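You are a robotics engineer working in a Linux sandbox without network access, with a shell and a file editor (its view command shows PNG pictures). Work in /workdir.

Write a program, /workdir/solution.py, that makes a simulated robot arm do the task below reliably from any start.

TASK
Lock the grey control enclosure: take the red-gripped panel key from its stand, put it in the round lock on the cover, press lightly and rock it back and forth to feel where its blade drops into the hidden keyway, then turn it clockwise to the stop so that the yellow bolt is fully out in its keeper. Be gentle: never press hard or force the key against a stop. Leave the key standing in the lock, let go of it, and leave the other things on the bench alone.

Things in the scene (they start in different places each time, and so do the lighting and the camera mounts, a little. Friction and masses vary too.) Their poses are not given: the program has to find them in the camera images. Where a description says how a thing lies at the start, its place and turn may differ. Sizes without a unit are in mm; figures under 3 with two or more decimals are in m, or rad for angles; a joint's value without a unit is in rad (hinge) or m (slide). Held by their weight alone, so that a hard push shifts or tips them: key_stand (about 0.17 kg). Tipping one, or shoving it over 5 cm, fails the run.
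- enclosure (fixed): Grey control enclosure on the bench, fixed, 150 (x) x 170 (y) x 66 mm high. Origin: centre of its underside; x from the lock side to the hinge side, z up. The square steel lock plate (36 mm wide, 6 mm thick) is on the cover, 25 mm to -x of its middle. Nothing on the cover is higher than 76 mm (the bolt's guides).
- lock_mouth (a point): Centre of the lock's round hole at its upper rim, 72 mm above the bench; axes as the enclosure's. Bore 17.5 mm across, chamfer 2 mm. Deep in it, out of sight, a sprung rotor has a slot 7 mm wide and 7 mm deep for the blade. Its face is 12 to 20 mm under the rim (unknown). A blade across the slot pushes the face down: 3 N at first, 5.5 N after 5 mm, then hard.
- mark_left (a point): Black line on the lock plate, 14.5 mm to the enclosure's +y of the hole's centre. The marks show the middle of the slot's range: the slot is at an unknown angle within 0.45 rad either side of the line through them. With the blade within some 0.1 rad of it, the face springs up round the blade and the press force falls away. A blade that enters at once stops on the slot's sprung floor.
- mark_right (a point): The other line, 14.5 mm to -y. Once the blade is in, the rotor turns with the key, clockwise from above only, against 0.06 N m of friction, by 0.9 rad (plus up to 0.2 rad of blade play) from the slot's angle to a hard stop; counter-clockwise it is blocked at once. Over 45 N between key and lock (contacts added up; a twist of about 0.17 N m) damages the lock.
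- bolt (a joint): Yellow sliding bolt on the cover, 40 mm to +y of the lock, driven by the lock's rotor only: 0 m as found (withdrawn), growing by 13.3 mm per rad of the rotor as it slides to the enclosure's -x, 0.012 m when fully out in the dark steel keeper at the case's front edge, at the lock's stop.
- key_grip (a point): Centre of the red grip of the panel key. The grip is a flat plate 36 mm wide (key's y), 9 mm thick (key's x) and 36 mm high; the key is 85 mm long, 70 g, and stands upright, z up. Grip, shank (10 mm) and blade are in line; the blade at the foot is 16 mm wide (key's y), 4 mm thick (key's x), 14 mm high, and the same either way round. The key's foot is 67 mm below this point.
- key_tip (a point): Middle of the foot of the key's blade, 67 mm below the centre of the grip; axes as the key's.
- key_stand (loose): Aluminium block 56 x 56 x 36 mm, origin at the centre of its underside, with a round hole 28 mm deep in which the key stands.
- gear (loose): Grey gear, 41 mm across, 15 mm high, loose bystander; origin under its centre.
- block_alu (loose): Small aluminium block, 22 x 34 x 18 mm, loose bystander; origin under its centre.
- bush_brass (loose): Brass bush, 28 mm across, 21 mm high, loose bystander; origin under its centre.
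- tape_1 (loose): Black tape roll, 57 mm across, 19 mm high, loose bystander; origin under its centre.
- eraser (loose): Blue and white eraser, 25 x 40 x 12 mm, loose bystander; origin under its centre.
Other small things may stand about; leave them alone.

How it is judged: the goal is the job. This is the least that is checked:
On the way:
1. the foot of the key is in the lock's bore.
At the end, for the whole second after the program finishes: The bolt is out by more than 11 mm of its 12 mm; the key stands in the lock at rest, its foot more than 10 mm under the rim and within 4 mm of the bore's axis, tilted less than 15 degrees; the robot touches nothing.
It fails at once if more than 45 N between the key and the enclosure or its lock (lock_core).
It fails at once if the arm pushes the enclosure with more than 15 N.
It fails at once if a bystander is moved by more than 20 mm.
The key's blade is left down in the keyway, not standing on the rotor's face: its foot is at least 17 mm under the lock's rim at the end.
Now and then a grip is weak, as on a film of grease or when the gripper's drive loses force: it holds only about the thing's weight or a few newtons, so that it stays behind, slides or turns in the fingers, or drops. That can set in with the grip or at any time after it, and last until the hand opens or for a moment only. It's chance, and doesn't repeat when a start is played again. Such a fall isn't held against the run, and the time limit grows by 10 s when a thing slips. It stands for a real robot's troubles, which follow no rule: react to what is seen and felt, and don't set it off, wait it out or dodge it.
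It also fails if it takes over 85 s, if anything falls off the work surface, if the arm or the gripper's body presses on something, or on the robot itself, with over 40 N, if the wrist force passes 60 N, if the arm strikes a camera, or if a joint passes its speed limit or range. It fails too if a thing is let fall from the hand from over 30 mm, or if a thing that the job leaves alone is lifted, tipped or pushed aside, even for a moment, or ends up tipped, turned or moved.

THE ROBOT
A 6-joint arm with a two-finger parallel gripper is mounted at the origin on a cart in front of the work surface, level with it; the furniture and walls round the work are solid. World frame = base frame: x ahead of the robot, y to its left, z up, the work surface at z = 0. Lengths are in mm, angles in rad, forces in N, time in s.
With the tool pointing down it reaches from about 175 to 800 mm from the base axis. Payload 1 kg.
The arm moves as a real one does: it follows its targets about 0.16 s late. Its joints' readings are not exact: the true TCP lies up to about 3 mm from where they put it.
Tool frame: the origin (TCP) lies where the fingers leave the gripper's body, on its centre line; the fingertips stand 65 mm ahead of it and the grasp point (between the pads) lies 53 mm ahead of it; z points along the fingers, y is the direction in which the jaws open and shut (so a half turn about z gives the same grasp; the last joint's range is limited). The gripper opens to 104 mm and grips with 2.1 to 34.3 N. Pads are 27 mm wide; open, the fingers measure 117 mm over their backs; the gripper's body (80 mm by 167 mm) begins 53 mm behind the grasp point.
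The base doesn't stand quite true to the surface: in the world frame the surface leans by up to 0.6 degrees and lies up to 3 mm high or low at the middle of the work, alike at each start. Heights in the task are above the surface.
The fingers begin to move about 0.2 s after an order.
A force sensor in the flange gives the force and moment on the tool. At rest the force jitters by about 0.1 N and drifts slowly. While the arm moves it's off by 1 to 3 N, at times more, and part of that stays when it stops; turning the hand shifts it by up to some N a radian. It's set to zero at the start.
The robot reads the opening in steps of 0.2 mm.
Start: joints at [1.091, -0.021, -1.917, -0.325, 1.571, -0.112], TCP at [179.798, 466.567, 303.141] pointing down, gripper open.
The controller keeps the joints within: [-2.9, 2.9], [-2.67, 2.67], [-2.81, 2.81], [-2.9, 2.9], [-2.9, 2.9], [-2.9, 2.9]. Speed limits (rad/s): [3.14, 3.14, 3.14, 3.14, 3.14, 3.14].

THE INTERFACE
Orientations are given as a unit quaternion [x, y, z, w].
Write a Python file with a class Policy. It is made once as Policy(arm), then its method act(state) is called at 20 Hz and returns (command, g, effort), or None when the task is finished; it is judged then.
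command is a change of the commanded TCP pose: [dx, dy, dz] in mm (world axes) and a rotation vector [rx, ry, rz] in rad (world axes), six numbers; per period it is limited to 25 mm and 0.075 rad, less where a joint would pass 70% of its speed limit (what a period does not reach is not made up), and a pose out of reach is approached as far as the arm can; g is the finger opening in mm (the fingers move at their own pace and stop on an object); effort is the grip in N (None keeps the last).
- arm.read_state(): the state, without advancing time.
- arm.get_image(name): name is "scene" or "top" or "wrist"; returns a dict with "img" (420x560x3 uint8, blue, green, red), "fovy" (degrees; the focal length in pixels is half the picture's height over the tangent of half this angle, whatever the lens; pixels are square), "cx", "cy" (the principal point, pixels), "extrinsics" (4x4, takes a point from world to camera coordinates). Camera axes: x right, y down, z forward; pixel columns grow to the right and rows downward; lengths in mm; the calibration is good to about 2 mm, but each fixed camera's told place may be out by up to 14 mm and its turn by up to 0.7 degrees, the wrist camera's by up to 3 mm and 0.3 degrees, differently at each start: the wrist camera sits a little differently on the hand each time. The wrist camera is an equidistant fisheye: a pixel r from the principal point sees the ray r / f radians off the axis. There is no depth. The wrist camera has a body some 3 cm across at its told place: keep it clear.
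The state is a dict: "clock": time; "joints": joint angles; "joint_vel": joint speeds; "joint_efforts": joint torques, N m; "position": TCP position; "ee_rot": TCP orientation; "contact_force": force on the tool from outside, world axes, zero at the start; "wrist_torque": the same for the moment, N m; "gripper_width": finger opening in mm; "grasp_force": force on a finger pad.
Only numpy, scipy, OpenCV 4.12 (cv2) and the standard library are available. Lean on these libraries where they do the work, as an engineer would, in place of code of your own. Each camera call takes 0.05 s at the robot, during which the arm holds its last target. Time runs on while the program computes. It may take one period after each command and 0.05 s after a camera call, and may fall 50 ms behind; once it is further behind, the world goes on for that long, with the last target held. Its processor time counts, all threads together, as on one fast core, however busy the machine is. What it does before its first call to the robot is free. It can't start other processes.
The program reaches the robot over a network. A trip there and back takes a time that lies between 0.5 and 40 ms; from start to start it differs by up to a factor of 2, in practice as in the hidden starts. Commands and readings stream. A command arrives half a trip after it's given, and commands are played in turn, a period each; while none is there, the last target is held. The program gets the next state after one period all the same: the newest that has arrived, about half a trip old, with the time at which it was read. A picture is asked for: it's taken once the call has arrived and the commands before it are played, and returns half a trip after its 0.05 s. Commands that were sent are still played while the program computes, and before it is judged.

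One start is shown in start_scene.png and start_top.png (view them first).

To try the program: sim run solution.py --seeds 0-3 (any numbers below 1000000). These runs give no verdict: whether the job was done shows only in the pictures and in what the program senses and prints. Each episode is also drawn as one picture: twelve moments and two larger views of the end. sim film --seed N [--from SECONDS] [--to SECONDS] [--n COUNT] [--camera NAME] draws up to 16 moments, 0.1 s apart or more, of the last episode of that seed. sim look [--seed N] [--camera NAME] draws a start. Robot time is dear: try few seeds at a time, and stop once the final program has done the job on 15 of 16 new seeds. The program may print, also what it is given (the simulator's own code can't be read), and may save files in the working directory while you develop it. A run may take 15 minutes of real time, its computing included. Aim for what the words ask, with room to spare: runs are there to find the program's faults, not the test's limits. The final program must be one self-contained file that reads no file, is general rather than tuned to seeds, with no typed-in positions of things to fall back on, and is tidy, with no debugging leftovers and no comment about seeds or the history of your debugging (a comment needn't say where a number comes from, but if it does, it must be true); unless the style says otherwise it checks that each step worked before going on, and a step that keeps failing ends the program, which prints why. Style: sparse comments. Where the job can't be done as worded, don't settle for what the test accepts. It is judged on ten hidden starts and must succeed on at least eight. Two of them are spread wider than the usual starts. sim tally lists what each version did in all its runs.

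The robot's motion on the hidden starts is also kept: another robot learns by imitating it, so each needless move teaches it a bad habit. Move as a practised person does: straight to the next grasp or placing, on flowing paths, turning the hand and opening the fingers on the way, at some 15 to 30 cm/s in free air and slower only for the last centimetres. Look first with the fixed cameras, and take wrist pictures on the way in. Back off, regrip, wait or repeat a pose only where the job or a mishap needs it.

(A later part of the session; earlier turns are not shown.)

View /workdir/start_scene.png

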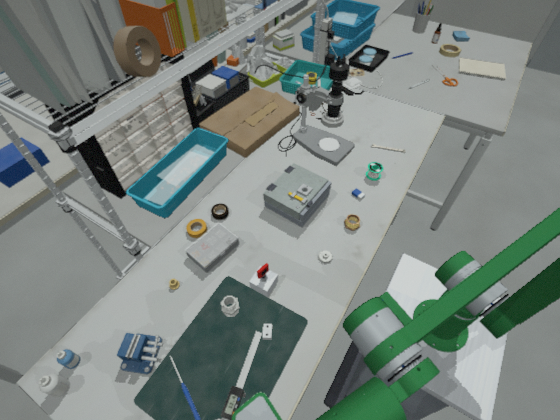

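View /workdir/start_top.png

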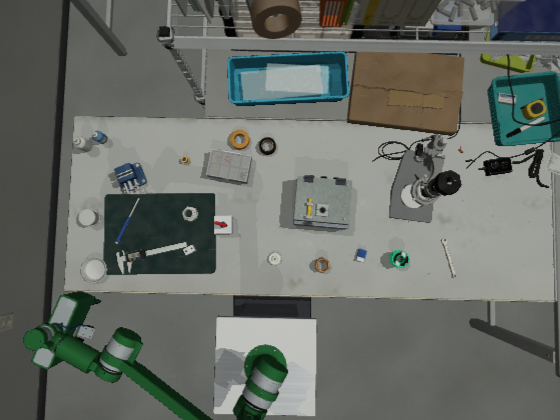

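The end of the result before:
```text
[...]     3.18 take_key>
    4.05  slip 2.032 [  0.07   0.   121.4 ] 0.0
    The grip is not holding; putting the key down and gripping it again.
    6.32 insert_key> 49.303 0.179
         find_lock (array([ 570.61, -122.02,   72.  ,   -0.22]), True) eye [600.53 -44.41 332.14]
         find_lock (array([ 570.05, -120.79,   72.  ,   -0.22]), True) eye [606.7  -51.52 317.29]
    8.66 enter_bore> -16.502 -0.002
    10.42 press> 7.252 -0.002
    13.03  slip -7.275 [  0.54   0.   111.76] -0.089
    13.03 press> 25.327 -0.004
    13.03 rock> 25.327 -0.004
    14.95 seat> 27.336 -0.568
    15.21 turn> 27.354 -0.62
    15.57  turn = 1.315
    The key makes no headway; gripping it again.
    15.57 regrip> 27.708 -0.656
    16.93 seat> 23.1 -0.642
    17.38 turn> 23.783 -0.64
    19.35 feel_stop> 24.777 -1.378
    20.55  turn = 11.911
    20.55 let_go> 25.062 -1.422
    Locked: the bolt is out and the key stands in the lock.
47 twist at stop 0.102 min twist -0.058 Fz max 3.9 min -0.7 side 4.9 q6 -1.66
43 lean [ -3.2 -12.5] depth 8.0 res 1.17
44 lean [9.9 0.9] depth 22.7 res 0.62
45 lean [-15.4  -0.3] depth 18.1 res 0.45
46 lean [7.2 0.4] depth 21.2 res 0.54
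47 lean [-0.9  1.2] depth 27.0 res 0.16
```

```bash
cd /workdir && cat -n solution.py
```

```bash
cd /workdir && cat dbg.py inj.py run.py sm.py endfit.py; sim tally | tail -20
```

View /workdir/pics/a.png

```text
     1	"""Lock the control enclosure with the red panel key. Units: mm, rad, N, N m, s."""
     2	import copy
     3	from collections import deque
     4	
     5	import cv2
     6	import numpy as np
     7	from scipy.optimize import least_squares
     8	from scipy.spatial.transform import Rotation
     9	
    10	cv2.setNumThreads(1)
    11	
    12	DT = 0.05
    13	START_TCP = np.array([179.798, 466.567, 303.141])
    14	WRIST_LIMIT = 2.87
    15	TILT_STEP = 0.025
    16	FINGER_TIP = np.array([11.7, 5.6, 65.0])    # corner of a green tip; y counts from the pad's face
    17	HOLD = 52.0                                 # the grip's centre ahead of the TCP
    18	SENSOR_TO_FOOT = 0.19                       # m
    19	FIRM = 18.0
    20	LIGHT = 3.5                                 # the jaws give way before a twist can harm the lock
    21	
    22	GRIP_HALF = np.array([18.0, 4.5, 18.0])     # along the blade, across it, along the shank
    23	GRIP_ROUND = np.array([4.0, 3.0, 4.0])
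    24	GRIP_TO_FOOT = 67.0
    25	GRIP_IN_STAND = 75.0
    26	KEY_WEIGHT = 0.69
    27	RIM = 72.0
    28	MARK = 14.5
    29	BOLT_MIDDLE = np.array([-5.5, 40.5])        # between its guides, from the lock's hole
    30	BOLT_TRAVEL = 12.0
    31	BOLT_PER_RAD = 13.3
    32	BOLT_MOVED = 0.8                            # least travel that the pictures show for certain
    33	SLOT_RANGE = 0.45
    34	ROTOR_FRICTION = 0.06
    35	
    36	
    37	class Abort(Exception):
    38	    pass
    39	
    40	
    41	class KeyLost(Abort):
    42	    def __str__(self):
    43	        return "the key is not in the hand"
    44	
    45	
    46	def wrap(a, period=2 * np.pi):
    47	    return (a + period / 2) % period - period / 2
    48	
    49	
    50	def unit(v):
    51	    return v / np.linalg.norm(v, axis=-1, keepdims=True)
    52	
    53	
    54	def turn2(a):
    55	    return np.array([[np.cos(a), -np.sin(a)], [np.sin(a), np.cos(a)]])
    56	
    57	
    58	def turn3(order, angles):
    59	    return Rotation.from_euler(order, angles).as_matrix()
    60	
    61	
    62	def hand_axes(yaw, tilt):
    63	    """The hand in which a key pitched by tilt hangs upright."""
    64	    return turn3("yxz", [-tilt, np.pi, yaw])
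    65	
    66	
    67	def long_axis(points):
    68	    along = np.linalg.svd(points - points.mean(0), full_matrices=False)[2][0]
    69	    return np.arctan2(along[1], along[0])
    70	
    71	
    72	def in_reach(p):
    73	    return 175 < np.hypot(p[0], p[1]) < 800 and p[0] > 150
    74	
    75	
    76	class View:
    77	    """A picture and the pose of its camera."""
    78	
    79	    def __init__(self, picture, fisheye=False):
    80	        glare = np.percentile(picture["img"][::4, ::4], 0.5)
    81	        self.img = cv2.subtract(picture["img"], (0.8 * glare,) * 3)
    82	        self.fisheye = fisheye
    83	        self.f = self.img.shape[0] / 2 / np.tan(np.radians(picture["fovy"]) / 2)
    84	        self.c = np.array([picture["cx"], picture["cy"]])
    85	        pose = np.linalg.inv(picture["extrinsics"])
    86	        self.axes, self.eye = pose[:3, :3], pose[:3, 3]
    87	
    88	    def placed(self, axes, eye):
    89	        other = copy.copy(self)
    90	        other.axes, other.eye = axes, eye
    91	        return other
    92	
    93	    def project(self, points):
    94	        q = (points - self.eye) @ self.axes
    95	        if self.fisheye:
    96	            r = np.hypot(q[..., 0], q[..., 1]) + 1e-9
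    97	            scale = np.arctan2(r, q[..., 2]) / r
    98	        else:
    99	            scale = 1 / q[..., 2]
   100	        return self.c + self.f * q[..., :2] * scale[..., None]
   101	
   102	    def rays(self, pixels):
   103	        x = (np.atleast_2d(pixels) - self.c) / self.f
   104	        r = np.linalg.norm(x, axis=1, keepdims=True) + 1e-9
   105	        angle = r if self.fisheye else np.arctan(r)
   106	        return np.hstack([x / r * np.sin(angle), np.cos(angle)]) @ self.axes.T
   107	
   108	    def at_height(self, pixels, z):
   109	        d = self.rays(pixels)
   110	        return self.eye + d * ((z - self.eye[2]) / d[:, 2:])
   111	
   112	    def window(self, point, half):
   113	        size = np.array(self.img.shape[1::-1])
   114	        corner = np.clip(self.project(point).astype(int) - half, 0, size - 2 * half)
   115	        return self.img[corner[1]:corner[1] + 2 * half, corner[0]:corner[0] + 2 * half], corner
   116	
   117	    def plan(self, centre, yaw, xs, ys):
   118	        """The picture resampled on a level grid, and that grid; columns follow xs, rows ys."""
   119	        grid = np.stack(np.meshgrid(xs, ys), -1) @ turn2(yaw).T + centre[:2]
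   120	        pixels = self.project(np.dstack([grid, np.full(grid.shape[:2], centre[2])]))
   121	        return cv2.remap(self.img, pixels.astype(np.float32), None, cv2.INTER_LINEAR), grid
   122	
   123	
   124	def blobs(mask, least):
   125	    """Pixel coordinates of each connected patch, largest first."""
   126	    _, labels, stats, _ = cv2.connectedComponentsWithStats(mask.astype(np.uint8))
   127	    found = []
   128	    for i in 1 + np.argsort(-stats[1:, 4]):
   129	        x, y, w, h, area = stats[i]
   130	        if area >= least:
   131	            found.append(np.argwhere(labels[y:y + h, x:x + w] == i)[:, ::-1] + [x, y])
   132	    return found
   133	
   134	
   135	def red(img):
   136	    b, g, r = cv2.split(img.astype(np.float32))
   137	    excess = r - np.maximum(b, g)
   138	    return excess, (excess > 0.2 * r) & (excess > 7) & (g - b < 0.25 * excess + 2)
   139	
   140	
   141	def green(img):
   142	    b, g, r = cv2.split(img.astype(np.float32))
   143	    excess = g - (b + r) / 2
   144	    return excess, (excess > 0.14 * g) & (excess > 6)
   145	
   146	
   147	def yellow(img):
   148	    b, g, r = cv2.split(img.astype(np.float32))
   149	    mask = cv2.inRange(cv2.cvtColor(img, cv2.COLOR_BGR2HSV), (15, 95, 25), (38, 255, 255))
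   150	    return (r + g) / 2 - b, mask > 0
   151	
   152	
   153	def fill(excess, patch, zoom=4):
   154	    """Sub-pixel points of a coloured patch, out to where its colour has fallen by half."""
   155	    low = np.maximum(patch.min(0) - 2, 0)
   156	    high = patch.max(0) + 3
   157	    excess = excess[low[1]:high[1], low[0]:high[0]]
   158	    core = np.zeros_like(excess)
   159	    core[patch[:, 1] - low[1], patch[:, 0] - low[0]] = 1
   160	    level = cv2.dilate(excess * core, np.ones((3, 3), np.uint8))
   161	    share = (level > 0) * excess / np.maximum(level, 1)
   162	    fine = cv2.resize(share, None, fx=zoom, fy=zoom) > 0.5
   163	    return (np.argwhere(fine)[:, ::-1] + 0.5) / zoom - 0.5 + low
   164	
   165	
   166	def fingertip_pixel(view, tip):
   167	    img, corner = view.window(tip, 16)
   168	    excess, mask = green(img)
   169	    patches = blobs(mask, 20)
   170	    if not patches:
   171	        raise Abort("the wrist camera does not show the fingertips")
   172	    points = fill(excess, patches[0])
   173	    return corner + points[points[:, 1] < points[:, 1].min() + 2.5].mean(0)
   174	
   175	
   176	def grip_planes(view, near, half):
   177	    """Planes through the camera that touch the red grip's silhouette, or None."""
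   178	    img, corner = view.window(near, half)
   179	    excess, mask = red(img)
   180	    patches = blobs(mask, 100)
   181	    if not patches:
   182	        return None
   183	    patch = max(patches, key=lambda p: np.sum((excess[p[:, 1], p[:, 0]] / img[p[:, 1], p[:, 0], 2]) ** 2))
   184	    rays = view.rays(cv2.convexHull(fill(excess, patch).astype(np.float32))[:, 0] + corner)
   185	    axis = unit(rays.mean(0))
   186	    right = unit(np.cross(view.axes[:, 1], axis))
   187	    angles = np.arange(48) * np.pi / 24
   188	    outward = np.outer(np.cos(angles), right) + np.outer(np.sin(angles), np.cross(axis, right))
   189	    reach = (rays / (rays @ axis)[:, None] @ outward.T).max(0)
   190	    normals = unit(outward - np.outer(reach, axis))
   191	    return np.c_[normals, normals @ view.eye]
   192	
   193	
   194	def grip_misfit(planes, centre, axes):
   195	    """How far a grip at this pose would stick out through each plane."""
   196	    n = planes[:, :3] @ axes
   197	    support = np.abs(n) @ (GRIP_HALF - GRIP_ROUND) + np.linalg.norm(n * GRIP_ROUND, axis=1)
   198	    return planes[:, :3] @ centre + support - planes[:, 3]
   199	
   200	
   201	def find_key_roughly(top, scene):
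   202	    """(x, y, z, yaw) of the red patch on which the two fixed cameras agree best."""
   203	    others = [scene.at_height(p.mean(0), GRIP_IN_STAND)[0] for p in blobs(red(scene.img)[1], 12)]
   204	    found = []
   205	    for patch in blobs(red(top.img)[1], 15):
   206	        points = top.at_height(patch, GRIP_IN_STAND)
   207	        centre = points.mean(0)
   208	        if len(patch) < 130 and in_reach(centre):
   209	            gap = min([np.linalg.norm(centre - p) for p in others] + [60.0])
   210	            found.append((gap + abs(len(patch) - 40) / 5, np.r_[centre, long_axis(points[:, :2])]))
   211	    if not found:
   212	        raise Abort("no key in the pictures")
   213	    return min(found, key=lambda f: f[0])[1]
   214	
   215	
   216	def find_key(view, guess, height=GRIP_IN_STAND):
   217	    """(x, y, z, yaw) of the upright key's grip and the misfit, or None."""
   218	    planes = grip_planes(view, guess[:3], 80)
   219	    if planes is None:
   220	        return None
   221	    fit = least_squares(lambda k: np.r_[grip_misfit(planes, k[:3], turn3("z", k[3])),
   222	                                        (k[2] - height) / 2], guess, method="lm")
   223	    return fit.x, fit.fun.std()
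   224	
   225	
   226	def lock_likeness(view, guess, reach):
   227	    """Best score and place, near the guess, of a dark hole in a plate beside a yellow bar."""
   228	    xs, ys = (np.arange(-half - reach, half + reach + 1.0) for half in (24, 56))
   229	    img, grid = view.plan(guess, guess[3], xs, ys)
   230	    grey = img.mean(2).astype(np.float32)
   231	    plate = np.min([np.roll(cv2.blur(grey, (3, 3)), shift, (0, 1))
   232	                    for shift in ((13, 6), (-13, -6), (6, -13), (-6, 13))], 0)
   233	    hole = np.maximum(1 - cv2.blur(grey, (9, 9)) / (plate + 1), 0)
   234	    bar = cv2.blur(yellow(img)[1].astype(np.float32), (25, 5))
   235	    middle, left, right = (np.roll(bar, (-y, 5), (0, 1)) for y in (40, 52, 28))
   236	    _, score, _, (col, row) = cv2.minMaxLoc((hole * (middle - left - right))[56:-56, 24:-24])
   237	    return score, np.r_[grid[row + 56, col + 24], RIM, wrap(guess[3])]
   238	
   239	
   240	def find_lock_roughly(top, scene):
   241	    """(x, y, z, yaw) of the lock, tried beside each yellow bar in the top picture."""
   242	    mask = yellow(top.img)[1]
   243	    found = []
   244	    for patch in blobs(cv2.dilate(mask.astype(np.uint8), np.ones((6, 6), np.uint8)), 60):
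   245	        points = top.at_height(patch[mask[patch[:, 1], patch[:, 0]]], RIM)[:, :2]
   246	        if len(points) < 12 or not in_reach(points.mean(0)):
   247	            continue
   248	        axis = long_axis(points)
   249	        length, width = np.ptp(points @ turn2(axis), axis=0)
   250	        if not (20 < length < 75 and width < 20):
   251	            continue
   252	        for yaw in (axis, axis + np.pi):
   253	            score, lock = lock_likeness(top, np.r_[points.mean(0) - turn2(yaw) @ [3, 40], RIM, yaw], 10)
   254	            if score > 0.12:
   255	                found.append((score + lock_likeness(scene, lock, 35)[0], lock))
   256	    if not found:
   257	        raise Abort("no lock in the pictures")
   258	    return max(found, key=lambda f: f[0])[1]
   259	
   260	
   261	def find_lock(view, guess):
   262	    """The lock's pose from its bolt, refined by the two marks; also whether those were seen."""
   263	    span = np.arange(-60.0, 60.0)
   264	    img, grid = view.plan(np.r_[guess[:2] + turn2(guess[3]) @ [5, 40], RIM], guess[3], span, span)
   265	    parts = [grid[p[:, 1], p[:, 0]] for p in blobs(yellow(img)[1], 40)[:2]]
   266	    if not parts or not 220 < len(parts[0]) < 450:
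   267	        return guess, False
   268	    yaw = guess[3] + wrap(long_axis(np.vstack(parts)) - guess[3], np.pi)
   269	    lock = np.r_[parts[0].mean(0) - turn2(yaw) @ BOLT_MIDDLE, RIM, yaw]
   270	
   271	    step = 0.25
   272	    img, grid = view.plan(lock, yaw, np.arange(-5, 5, step), np.arange(-20, 20, step))
   273	    grey = img.max(2).astype(np.float32) + 1
   274	    dark = 1 - grey / cv2.morphologyEx(grey, cv2.MORPH_CLOSE, np.ones((1, 13), np.uint8))
   275	    line = cv2.blur(dark, (3, 19))
   276	    gap = int(2 * MARK / step)
   277	    _, score, _, (col, row) = cv2.minMaxLoc(np.minimum(line[:-gap], line[gap:])[14:-14, 12:-12])
   278	    if score < 0.25:
   279	        return lock, False
   280	    marks = []
   281	    for r in (row + 14, row + 14 + gap):
   282	        area = np.s_[r - 14:r + 15, col + 7:col + 18]
   283	        weight = np.clip(dark[area] / line[r, col + 12] - 0.35, 0, 0.4)
   284	        marks.append(np.average(grid[area].reshape(-1, 2), 0, weight.ravel()))
   285	    if abs(np.linalg.norm(marks[1] - marks[0]) - 2 * MARK) > 1.2:
   286	        return lock, False
   287	    lock[:2] = np.mean(marks, 0)
   288	    return lock, True
   289	
   290	
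   291	def bolt_tail(view, lock):
   292	    """Distance from the front of the bolt's rear guide to the bolt's rear end."""
   293	    img, corner = view.window(np.r_[lock[:2] + turn2(lock[3]) @ [20, 40], RIM], 36)
   294	    excess, mask = yellow(img)
   295	    if mask.sum() < 50:
   296	        raise Abort("the bolt cannot be seen")
   297	    pixels = fill(excess, np.argwhere(mask)[:, ::-1]) + corner
   298	    guide, upper, lower = [(view.at_height(pixels, z)[:, :2] - lock[:2]) @ turn2(lock[3])
   299	                           for z in (RIM + 4, RIM, RIM - 3)]
   300	    along_axis = np.abs(upper[:, 1] - 40) < 2.5
   301	    ahead = np.maximum(guide, upper)[along_axis & (upper[:, 0] < 14), 0]
   302	    behind = np.minimum(upper, lower)[along_axis & (upper[:, 0] > 14) & (upper[:, 0] < 40), 0]
   303	    if min(len(ahead), len(behind)) < 30:
   304	        raise Abort("the bolt cannot be seen")
   305	    return np.sort(behind)[-30] - np.sort(ahead)[-30]
   306	
   307	
   308	class Policy:
   309	    """The job is a generator that yields one command a period."""
   310	
   311	    def __init__(self, arm):
   312	        self.arm = arm
   313	        self.script = self.job()
   314	        self.strokes = []
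   315	        self.spin = self.tilt = self.tilt_goal = 0.0
   316	        self.opening, self.effort = 104.0, FIRM
   317	        self.wrench = deque(maxlen=20)
   318	        self.zero = np.zeros(6)
   319	        self.camera_shift = np.zeros(3)
   320	
   321	    def act(self, state):
   322	        self.state = state
   323	        self.tcp = np.asarray(state["position"])
   324	        self.axes = Rotation.from_quat(state["ee_rot"]).as_matrix()
< truncated lines 325-449 >
...s error
   450	        yield from self.bring_key(key)
   451	        yield from self.work_lock()
   452	        yield from self.let_go()
   453	
   454	    def bring_key(self, key):
   455	        for _ in range(3):
   456	            try:
   457	                yield from self.take_key(key)
   458	                yield from self.insert_key()
   459	                return
   460	            except KeyLost:
   461	                print("The key fell from the hand; looking for it.")
   462	            self.brake()
   463	            self.opening, self.tilt_goal = 80.0, 0.0
   464	            if np.linalg.norm(self.tcp[:2] - self.lock[:2]) < np.linalg.norm(self.tcp[:2] - key[:2]):
   465	                yield from self.retake_from_lock()
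   466	                return
   467	            key = yield from self.reach_key(key)
   468	        raise Abort("the key keeps falling from the hand")
   469	
   470	    def reach_key(self, key):
   471	        above = np.array([0, 0, HOLD, 0])
   472	        self.aim(key + [0, 0, 165, 0])
   473	        yield from self.finish(-8)
   474	        self.aim(key + above, speed=115, ramp=0.4)
   475	        yield from self.run(7)
   476	        for opening, periods in ((56.0, 9), (26.0, 0)):
   477	            found = find_key(self.look(), key)
   478	            if found is None:
   479	                raise Abort("the wrist camera shows no key at the stand")
   480	            key, misfit = found
   481	            self.aim(key + above, ramp=0.25)
   482	            self.opening = opening
   483	            yield from self.run(periods)
   484	        if misfit > 1.0:
   485	            raise Abort("the key does not stand upright in its stand")
   486	        yield from self.finish()
   487	        return key
   488	
   489	    def close(self, effort):
   490	        self.opening, self.effort = 0.0, effort
   491	        for _ in range(20):
   492	            before = self.width
   493	            yield from self.tick()
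   494	            if before < 13 and abs(self.width - before) < 0.3:
   495	                break
   496	        if not 7.5 < self.width < 13:
   497	            raise KeyLost
   498	
   499	    def open(self):
   500	        self.opening = 28.0
   501	        for _ in range(20):
   502	            yield from self.tick()
   503	            if self.width > 22:
   504	                return
   505	        raise Abort("the fingers do not open")
   506	
   507	    def take_key(self, key):
   508	        for attempt in range(5):
   509	            yield from self.close(FIRM)
   510	            planes = self.held_planes(self.look())
   511	            foot = (key[:3] - self.tcp) @ self.axes * [1, 0, 1] + [0, 0, GRIP_TO_FOOT]
   512	            if attempt > 0:
   513	                foot[0] = self.gripped_foot[0] + self.key_shift(planes, [3, 0.15, 0.3, 0.005])[0]
   514	            self.foot, self.gripped_foot, self.gripped_planes = foot, foot, planes
   515	            self.stroke(np.array([0, 0, 115.0, 0]), speed=190, ramp=0.35)
   516	            yield from self.run(8)
   517	            slid = self.slip(self.look()) if self.width > 6 else 0.0
   518	            if self.width > 6 and slid < 2 and self.state["grasp_force"] > 0.3 * FIRM:
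   519	                return
   520	            print("The grip is not holding; putting the key down and gripping it again.")
   521	            self.brake()
   522	            self.aim(key + [0, 0, HOLD + slid, 0], speed=150, ramp=0.2)
   523	            while self.strokes and self.width > 6 and self.foot_depth() < RIM - 14:
   524	                yield from self.tick()
   525	            yield from self.open()
   526	            self.aim(key + [0, 0, HOLD, 0], speed=120, ramp=0.25)
   527	            yield from self.finish(1)
   528	        raise Abort("the key keeps slipping out of the fingers")
   529	
   530	    def over_lock(self, height, aside=0.0, along=0.0):
   531	        """The hand's pose that puts the foot over the hole, the blade in line with the marks."""
   532	        yaw = min(self.lock[3] + np.pi / 2, self.yaw_limit(self.lock))
   533	        return np.r_[self.lock[:3] + [0, 0, height] - hand_axes(yaw, self.tilt_goal) @ (self.foot + [along, aside, 0]), yaw]
   534	
   535	    def yaw_limit(self, point):
   536	        """The most counter-clockwise yaw that the last joint allows over this point."""
   537	        swing = np.arctan2(point[1], point[0]) - np.arctan2(self.tcp[1], self.tcp[0])
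   538	        return self.yaw_of(self.axes) + self.state["joints"][5] + WRIST_LIMIT + swing
   539	
   540	    def insert_key(self):
   541	        # Held a little aside, the blade does not hide the far mark from the camera.
   542	        self.aim(self.over_lock(62, aside=5))
   543	        yield from self.finish(-7, self.carry)
   544	        located = False
   545	        for attempt, along in enumerate((0, 0, 2.5, -2.5, 0)):
   546	            if attempt:
   547	                print("The key is not in the lock yet; lifting it for another look.")
   548	                yield from self.lift_and_straighten(54 + 3 * attempt)
   549	            self.aim(self.over_lock(8, aside=5), speed=55, ramp=0.35)
   550	            for aside in (5, 0):
   551	                yield from self.run(7, self.carry)
   552	                view = self.look()
   553	                self.slip(view)
   554	                lock, marked = find_lock(view, self.lock)
   555	                if marked or not located:
   556	                    self.lock, located = lock, marked
   557	                self.aim(self.over_lock(8, aside, along), ramp=0.2)
   558	            if located and abs(self.pitch - self.tilt) < 0.07:
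   559	                self.bolt_home = bolt_tail(view, self.lock)
   560	                yield from self.finish(-3, self.carry)
   561	                if (yield from self.enter_bore()):
   562	                    return
   563	        raise Abort("the key does not go into the lock")
   564	
   565	    def lift_and_straighten(self, height):
   566	        self.brake()
   567	        self.stroke(np.array([0, 0, height + self.foot_depth(), 0]), speed=150, ramp=0.25)
   568	        yield from self.finish(0, self.carry)
   569	        self.slip(self.look())
   570	        if abs(self.pitch - self.tilt) > 0.04:
   571	            self.tilt_goal = float(np.clip(self.pitch, -0.5, 0.5))
   572	        self.aim(self.over_lock(height, aside=5), ramp=0.25)
   573	        yield from self.finish(0, self.carry)
   574	
   575	    def enter_bore(self):
   576	        """Lower the foot through the mouth and on to the rotor; pictures confirm that it is in."""
   577	        self.slip(self.look())
   578	        while self.foot_depth() < -4.5:
   579	            yield from self.carry((0, 0, -10, 0))
   580	        self.zero = np.mean(list(self.wrench)[-6:], 0)
   581	        stalled = 0
   582	        while self.foot_depth() < 7:
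   583	            push = self.load(2)[2]
   584	            stalled += push > 2.0
   585	            if stalled > 35:
   586	                return False
   587	            yield from self.comply(sink=10 * np.clip(1.3 - push / 2.5, -1, 1))
   588	        self.slip(self.look())
   589	        if self.foot_depth() < 5:
   590	            return False
   591	        yield from self.press()
   592	        self.slip(self.look())
   593	        return self.foot_depth() > 8
   594	
   595	    def work_lock(self):
   596	        if self.tilt:
   597	            yield from self.regrip(17)
   598	        out = 0.0
   599	        for attempt in range(6):
   600	            before = out
   601	            if out > BOLT_MOVED or ((yield from self.press()) and (yield from self.rock(attempt))):
   602	                yield from self.seat()
   603	                out = yield from self.turn(slack=out > BOLT_MOVED)
   604	                if out > BOLT_TRAVEL - 0.5:
   605	                    return
   606	            if out < before + BOLT_MOVED or self.state["grasp_force"] < 0.7 * self.effort:
   607	                print("The key makes no headway; gripping it again.")
   608	                yield from self.regrip(23 if out > BOLT_MOVED else 17)
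   609	        raise Abort("the lock does not turn to its stop")
   610	
   611	    def press(self):
   612	        """Go down until the rotor's spring is felt, or the fingertips come near the cover."""
   613	        while self.load(2)[2] < 2.0:
   614	            if self.tcp[2] - FINGER_TIP[2] < RIM + 18:
   615	                return False
   616	            yield from self.comply(sink=10)
   617	        return True
   618	
   619	    def rock(self, attempt):
   620	        """Rock until the blade is in the slot. Clockwise comes first: no stop is near that way."""
   621	        middle = self.lock[3] + np.pi / 2
   622	        yield from self.run(3, self.comply)
   623	        pressed = self.load(3)[2]
   624	
   625	        def dropped():
   626	            nonlocal pressed
   627	            pressed = max(pressed, self.load(8)[2])
   628	            return self.load(3)[2] < 0.45 * pressed
   629	
   630	        for beyond in (0.1, 0.35) if attempt else (0.1,):
   631	            while self.pose[3] > middle - SLOT_RANGE - beyond:
   632	                if dropped():
   633	                    return True
   634	                yield from self.comply(spin=-0.4)
   635	            # A blade that entered at once gives no drop, but by now it has moved the bolt.
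   636	            for periods in (0, 4):
   637	                yield from self.run(periods, self.comply)
   638	                if dropped() or self.bolt_out(self.look()) > BOLT_MOVED:
   639	                    return True
   640	        self.effort = LIGHT * (1.15 + 0.15 * attempt)
   641	        while self.pose[3] < min(middle + SLOT_RANGE, self.yaw_limit(self.tcp)):
   642	            if dropped():
   643	                return True
   644	            if self.load(3)[5] < self.load(14)[5] - 0.045 or self.width > 9.6:
   645	                self.ease_off(-0.15)
   646	                return True
   647	            yield from self.comply(spin=0.55 if self.pose[3] < middle - 0.15 else 0.35)
   648	        yield from self.run(5, self.comply)
   649	        return dropped()
   650	
   651	    def seat(self):
   652	        """Lower the blade until it rests lightly on the slot's floor."""
   653	        for _ in range(22):
   654	            if self.load(2)[2] > 2.0:
   655	                self.stroke(np.array([0, 0, 1.5, 0]), ramp=0.15)
   656	                return
   657	            yield from self.comply(sink=8, spin=np.clip(self.spin, -0.25, 0))
   658	
   659	    def ease_off(self, angle):
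   660	        self.spin = 0.0
   661	        self.stroke(np.array([0, 0, 0, angle]), ramp=DT, spin=0.6)
   662	
   663	    def turn(self, slack):
   664	        """Turn clockwise to the stop, ease off, and return how far the bolt is out."""
   665	        self.effort = LIGHT
   666	        unloaded, out = self.load(4)[5], -np.inf
   667	        for leg in range(4):
   668	            view = self.look()
   669	            before, out = out, self.bolt_out(view)
   670	            if out < before + 0.3:
   671	                break
   672	            stop = self.yaw_of(view.axes @ self.mount[0].T) - (BOLT_TRAVEL - out) / BOLT_PER_RAD
   673	            near = self.pose[3] - stop < 0.55
   674	            while self.pose[3] > stop + (0.05 if near else 0.2) and self.width < 10.4:
   675	                yield from self.comply(spin=-min(0.5, 0.07 + 3.5 * (self.pose[3] - stop - 0.05)))
   676	            if self.width >= 10.4:
   677	                break
   678	            if near:
   679	                # The twist reading drifts as the hand turns, so only a recent level will do.
   680	                sliding = self.load(8)[5]
   681	                if slack and leg == 0:
   682	                    sliding = max(sliding, unloaded + ROTOR_FRICTION)
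   683	                yield from self.feel_stop(stop - (0.45 if slack else 0.2), sliding)
   684	                break
   685	        self.ease_off(0.09)
   686	        yield from self.finish(1, self.comply)
   687	        return self.bolt_out(self.look())
   688	
   689	    def feel_stop(self, end, sliding):
   690	        width = self.width
   691	        rise = np.clip(2.2 * np.std([w[5] for w in self.wrench][-12:]), 0.027, 0.04)
   692	        while self.pose[3] > end and self.load(3)[5] < sliding + rise and self.width < width + 0.5:
   693	            yield from self.comply(spin=-0.065)
   694	
   695	    def regrip(self, depth):
   696	        self.stroke(np.array([0, 0, 2.5 * (self.load(3)[2] > 2.0), 0]), ramp=0.1)
   697	        yield from self.open()
   698	        yield from self.grip_in_lock(depth)
   699	
   700	    def grip_in_lock(self, depth):
   701	        """Grip the key where it stands in the bore, its foot at about this depth."""
   702	        self.spin = self.tilt_goal = 0.0
   703	        self.foot = np.array([0, 0, HOLD + GRIP_TO_FOOT])
   704	        self.aim(np.r_[self.lock[:2], RIM - depth + self.foot[2], self.goal()[3]], speed=120, ramp=0.25)
   705	        yield from self.finish(3)
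   706	        self.zero = np.mean(list(self.wrench)[-3:], 0) - [0, 0, KEY_WEIGHT, 0, 0, 0]
   707	        yield from self.close(LIGHT)
   708	        if self.width < 9.6:
   709	            self.effort = FIRM
   710	
   711	    def let_go(self):
   712	        self.stroke(np.array([0, 0, 1.5, 0]), ramp=DT)    # takes the press off the sprung floor
   713	        yield from self.open()
   714	        self.stroke(np.array([0, 0, 70.0, 0]), speed=160, ramp=0.3)
   715	        yield from self.finish(2)
   716	        view = self.look()
   717	        if not self.stands_in_lock(view):
   718	            raise Abort("the key is not seen standing in the lock")
   719	        if self.bolt_out(view) < BOLT_TRAVEL - 1:
   720	            raise Abort("the bolt is not seen fully out")
   721	        print("Locked: the bolt is out and the key stands in the lock.")
   722	
   723	    def stands_in_lock(self, view):
   724	        guess = np.r_[self.lock[:2], RIM + GRIP_TO_FOOT - 20, self.pose[3]]
   725	        found = find_key(view, guess, guess[2])
   726	        return found is not None and np.linalg.norm(found[0][:2] - guess[:2]) < 18 and found[1] < 2.0
   727	
   728	    def retake_from_lock(self):
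   729	        """After a drop: grip the key again if it has landed upright in the bore."""
   730	        self.aim(np.r_[self.lock[:2], RIM + GRIP_TO_FOOT + HOLD + 35, self.pose[3]], ramp=0.25)
   731	        yield from self.finish(4)
   732	        view = self.look()
   733	        if not self.stands_in_lock(view):
   734	            raise Abort("the key fell from the hand and does not stand where it can be gripped")
   735	        self.lock = find_lock(view, self.lock)[0]
   736	        self.bolt_home = bolt_tail(view, self.lock)
   737	        self.opening = 56.0
   738	        yield from self.grip_in_lock(17)
```

```text


import pickle as _pk, time as _tm, traceback as _tb
np.set_printoptions(precision=2, suppress=True, linewidth=200)
class _Arm:
    def __init__(s, arm, o): s.a, s.o = arm, o
    def read_state(s): return s.a.read_state()
    def get_image(s, n):
        p = s.a.get_image(n); s.o.pics.append((n, p, s.o.state)); return p
_Base = Policy
class Policy(_Base):
    def __init__(s, arm):
        s.pics, s.log, s.notes = [], [], []
        super().__init__(_Arm(arm, s))
    def note(s, *a):
        t = s.state['clock']; s.notes.append((t, a[0]))
        print('%.2f' % t, *[round(float(x), 3) if isinstance(x, (float, np.floating)) else x for x in a])
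    def act(s, st):
        t = _tm.process_time()
        try: r = super().act(st)
        except Exception: print(_tb.format_exc()); r = None
        s.log.append(dict(st, pose=s.pose.copy(), zero=s.zero.copy(), cpu=_tm.process_time() - t, g=s.opening, eff=s.effort))
        if r is None:
            fn = '/workdir/data/r_%d.pkl' % _tm.time_ns()
            _pk.dump(dict(log=s.log, pics=s.pics, notes=s.notes, shift=s.camera_shift), open(fn, 'wb')); print('FILE', fn)
        return r

def _trace(name):
    f = getattr(_Base, name)
    def g(s, *a, **k):
        s.note(name + '>', *( [s.foot_depth(), s.yaw_of(s.axes) - s.lock[3] - np.pi / 2] if hasattr(s, 'foot') else []))
        r = yield from f(s, *a, **k)
        if r is not None: s.note('', name, '=', r)
        return r
    setattr(Policy, name, g)
for _n in 'take_key insert_key enter_bore press rock seat turn feel_stop regrip let_go retake_from_lock'.split(): _trace(_n)
def _call(name):
    f = getattr(_Base, name)
    def g(s, *a, **k):
        r = f(s, *a, **k)
        if name == 'slip':
            if abs(r) > 1.2 or abs(s.foot[0])>1: s.note('', name, r, s.foot, s.pitch)
        else:
            y = s.yaw_of(a[0].axes @ s.mount[0].T) - s.lock[3] - np.pi / 2
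            s.note('', name, r, 'yaw', y, 'stop', y - (12 - r) / 13.3)
        return r
    setattr(Policy, name, g)
_call('slip'); _call('bolt_out')
def _fn(name):
    f = globals()[name]
    def g(*a):
        r = f(*a); print('    ', name, r, 'eye', a[0].eye); return r
    globals()[name] = g
_fn('find_key'); _fn('find_lock')

_Dbg = Policy
class Policy(_Dbg):
    def __init__(s, arm):
        super().__init__(arm); s.fault = 0; s.k = 0
    def over_lock(s, h, aside=0.,along=0.):
        p = super().over_lock(h, aside, along)
        if MODE in ('rim', 'chamfer') and not any(n == 'enter_bore>' for t, n in s.notes):
            p[:3] += hand_axes(p[3],0) @ ([4.5, 0, 0] if MODE == 'rim' else [-1.9, 1.2, 0])
        return p
    def bolt_out(s, v):
        r = super().bolt_out(v)
        return 0. if MODE == 'block' and not any(n == 'seat>' for t, n in s.notes) else r
    def act(s, st):
        r = super().act(st)
        if r is None: return r
        c, g, e = r; names = [n for t, n in s.notes]
        if s.fault == 0:
            if MODE == 'stay' and hasattr(s, 'foot'): s.fault = 1
            if MODE == 'press' and 'press>' in names: s.fault = 1
            if MODE == 'turn' and 'turn>' in names and st['clock'] > [t for t, n in s.notes if n == 'turn>'][0] + .5: s.fault = 1
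            if MODE == 'droplock' and hasattr(s,'bolt_home') and s.foot_depth() > -26: s.fault = 1
            if MODE == 'dropbench' and 'insert_key>' in names and st['clock'] > [t for t, n in s.notes if n == 'insert_key>'][0] + .45: s.fault = 1
        if s.fault == 1:
            s.k += 1
            if g > 20 or (MODE.startswith('drop') and s.k > 6): s.fault = 2
            elif MODE == 'turn': g = 9 + .25 * s.k
            else: g = 10.5
        return c, g, e

    def take_key(s, key):
        yield from super().take_key(key)
    def close(s, effort):
        yield from super().close(effort)
    def held_planes(s, v):
        return super().held_planes(v)
if MODE.startswith('pitch'):
    def _take(s, key):
        th = float(MODE[5:])
        yield from s.close(FIRM)
        s.gripped_planes = s.held_planes(s.look()); s.foot = s.gripped_foot = (key[:3] - s.tcp) @ s.axes * [1, 0, 1] + [0, 0, GRIP_TO_FOOT]
        yield from s.open()
        s.tilt_goal = th; s.aim(np.r_[key[:3] - hand_axes(key[3], th) @ [-15 * th, 0, HOLD + 6], key[3]], ramp=.3)
        yield from s.finish(6)
        yield from s.close(FIRM)
        s.stroke(np.array([0, 0, 115., 0])); yield from s.run(10); s.tilt_goal = 0.
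    Policy.take_key = _take
import sys,subprocess,re,os
o=subprocess.run(['sim','run',sys.argv[1],'--seeds',sys.argv[2]],capture_output=True,text=True);o=o.stdout+o.stderr
for l in o.splitlines():
    m=re.match(r'seed (\d+):',l)
    if m:seed=m.group(1)
    if 'FILE' in l:os.rename(l.split()[-1],f'data/run{seed}.pkl')
    else:print(l)
import pickle,sys,numpy as np
for sd in sys.argv[1:]:
    d=pickle.load(open(f'data/run{sd}.pkl','rb'));L=d['log'];N=d['notes'];g=lambda k:np.array([s[k] for s in L]);t=g('clock')
    T=lambda n:[a for a,b in N if b==n]
    if not T('let_go>'):print(sd,'no let_go');continue
    mz=np.convolve(g('wrist_torque')[:,2],[.5,.5],'same');F=g('contact_force')-g('zero')[:,:3];t1=T('let_go>')[0];i=(t>T('enter_bore>')[0]+1.2)&(t<t1) if T('enter_bore>') else t<t1
    M=g('wrist_torque')-g('zero')[:,3:]
    print(sd,'twist at stop %.3f'%(mz[(t>t1-1.2)&(t<t1)].max()-mz[(t>t1+.35)&(t<t1+1)].mean()),'min twist %.3f'%M[i,2].min(),'Fz max %.1f min %.1f'%(F[i,2].max(),F[i,2].min()),'side %.1f'%(np.linalg.norm(M[i,:2],axis=1).max()/.19),'q6 %.2f'%g('joints')[:,5].min())
import pickle,sys
from solution import *;from pl import *
np.set_printoptions(precision=1,suppress=True,linewidth=220)
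I=[]
for i in sys.argv[1:]:
    d=pickle.load(open(f'data/run{i}.pkl','rb'));n,p,s=d['pics'][-1];v=View(p,True);v.eye=v.eye+v.axes@d['shift']
    t=[a for a,b in d['notes'] if b=='press>'][0];q=[s for s in d['log'] if s['clock']>=t][0]['position'];yaw=s['position']*0;M=Rotation.from_quat(s['ee_rot']).as_matrix()
    P=grip_planes(v,np.r_[q[:2],118],80);g=np.r_[q[:2],49]
    def res(x):
        A=M@turn3('xyz',x[:3]);return np.r_[grip_misfit(P,g+x[3:6]-A[:,2]*67,A)-.2,x[3:6]/[1,1,6]]
    f=min((least_squares(res,[a,0,0,0,0,0]) for a in(-.15,0,.15)),key=lambda f:f.cost);print(i,'lean',np.degrees(f.x[:2]),'depth %.1f'%(23-f.x[5]),'res %.2f'%f.fun.std())
    b=cv2.resize(cv2.convertScaleAbs(p['img'][150:300,160:310],alpha=1.4),None,fx=3,fy=3,interpolation=cv2.INTER_CUBIC);cv2.putText(b,i,(4,20),0,.7,(0,0,255),2);I.append(b)
cv2.imwrite('pics/a.png',grid(I,4))
versions 1-14: 56 runs
version 15, inj_chamfer.py: 1 runs, on seeds 35; peak wrist force 6 N, highest fall 0 mm, largest shift of a thing to be left alone 0 mm
version 16, inj_dropbench.py: 1 runs, on seeds 36; peak wrist force 2 N, highest fall 101 mm, largest shift of a thing to be left alone 0 mm
version 17, inj_block.py: 1 runs, on seeds 21; peak wrist force 4 N, highest fall 0 mm, largest shift of a thing to be left alone 0 mm
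version 18, inj_droplock.py: 2 runs, on seeds 37-38; peak wrist force 8 N, highest fall 15 mm, largest shift of a thing to be left alone 0 mm
version 19, solution.py: 8 runs, on seeds 1000-1007; peak wrist force 7 N, highest fall 1 mm, largest shift of a thing to be left alone 0 mm
version 20, dev.py: 2 runs, on seeds 1002,1007; peak wrist force 4 N, highest fall 1 mm, largest shift of a thing to be left alone 0 mm
version 21, devcal.py: 3 runs, on seeds 40-42; peak wrist force 2 N, highest fall 0 mm, largest shift of a thing to be left alone 0 mm
version 22, inj_t.py: 1 runs, on seeds 43; peak wrist force 4 N, highest fall 0 mm, largest shift of a thing to be left alone 0 mm
version 23, inj_t.py: 1 runs, on seeds 44; peak wrist force 4 N, highest fall 0 mm, largest shift of a thing to be left alone 1 mm
version 24, inj_t.py: 1 runs, on seeds 45; peak wrist force 4 N, highest fall 0 mm, largest shift of a thing to be left alone 0 mm
version 25, inj_t.py: 1 runs, on seeds 46; peak wrist force 6 N, highest fall 0 mm, largest shift of a thing to be left alone 0 mm
version 26, inj_t.py: 1 runs, on seeds 47; peak wrist force 4 N, highest fall 4 mm, largest shift of a thing to be left alone 1 mm
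The program as it stands hasn't run.
```

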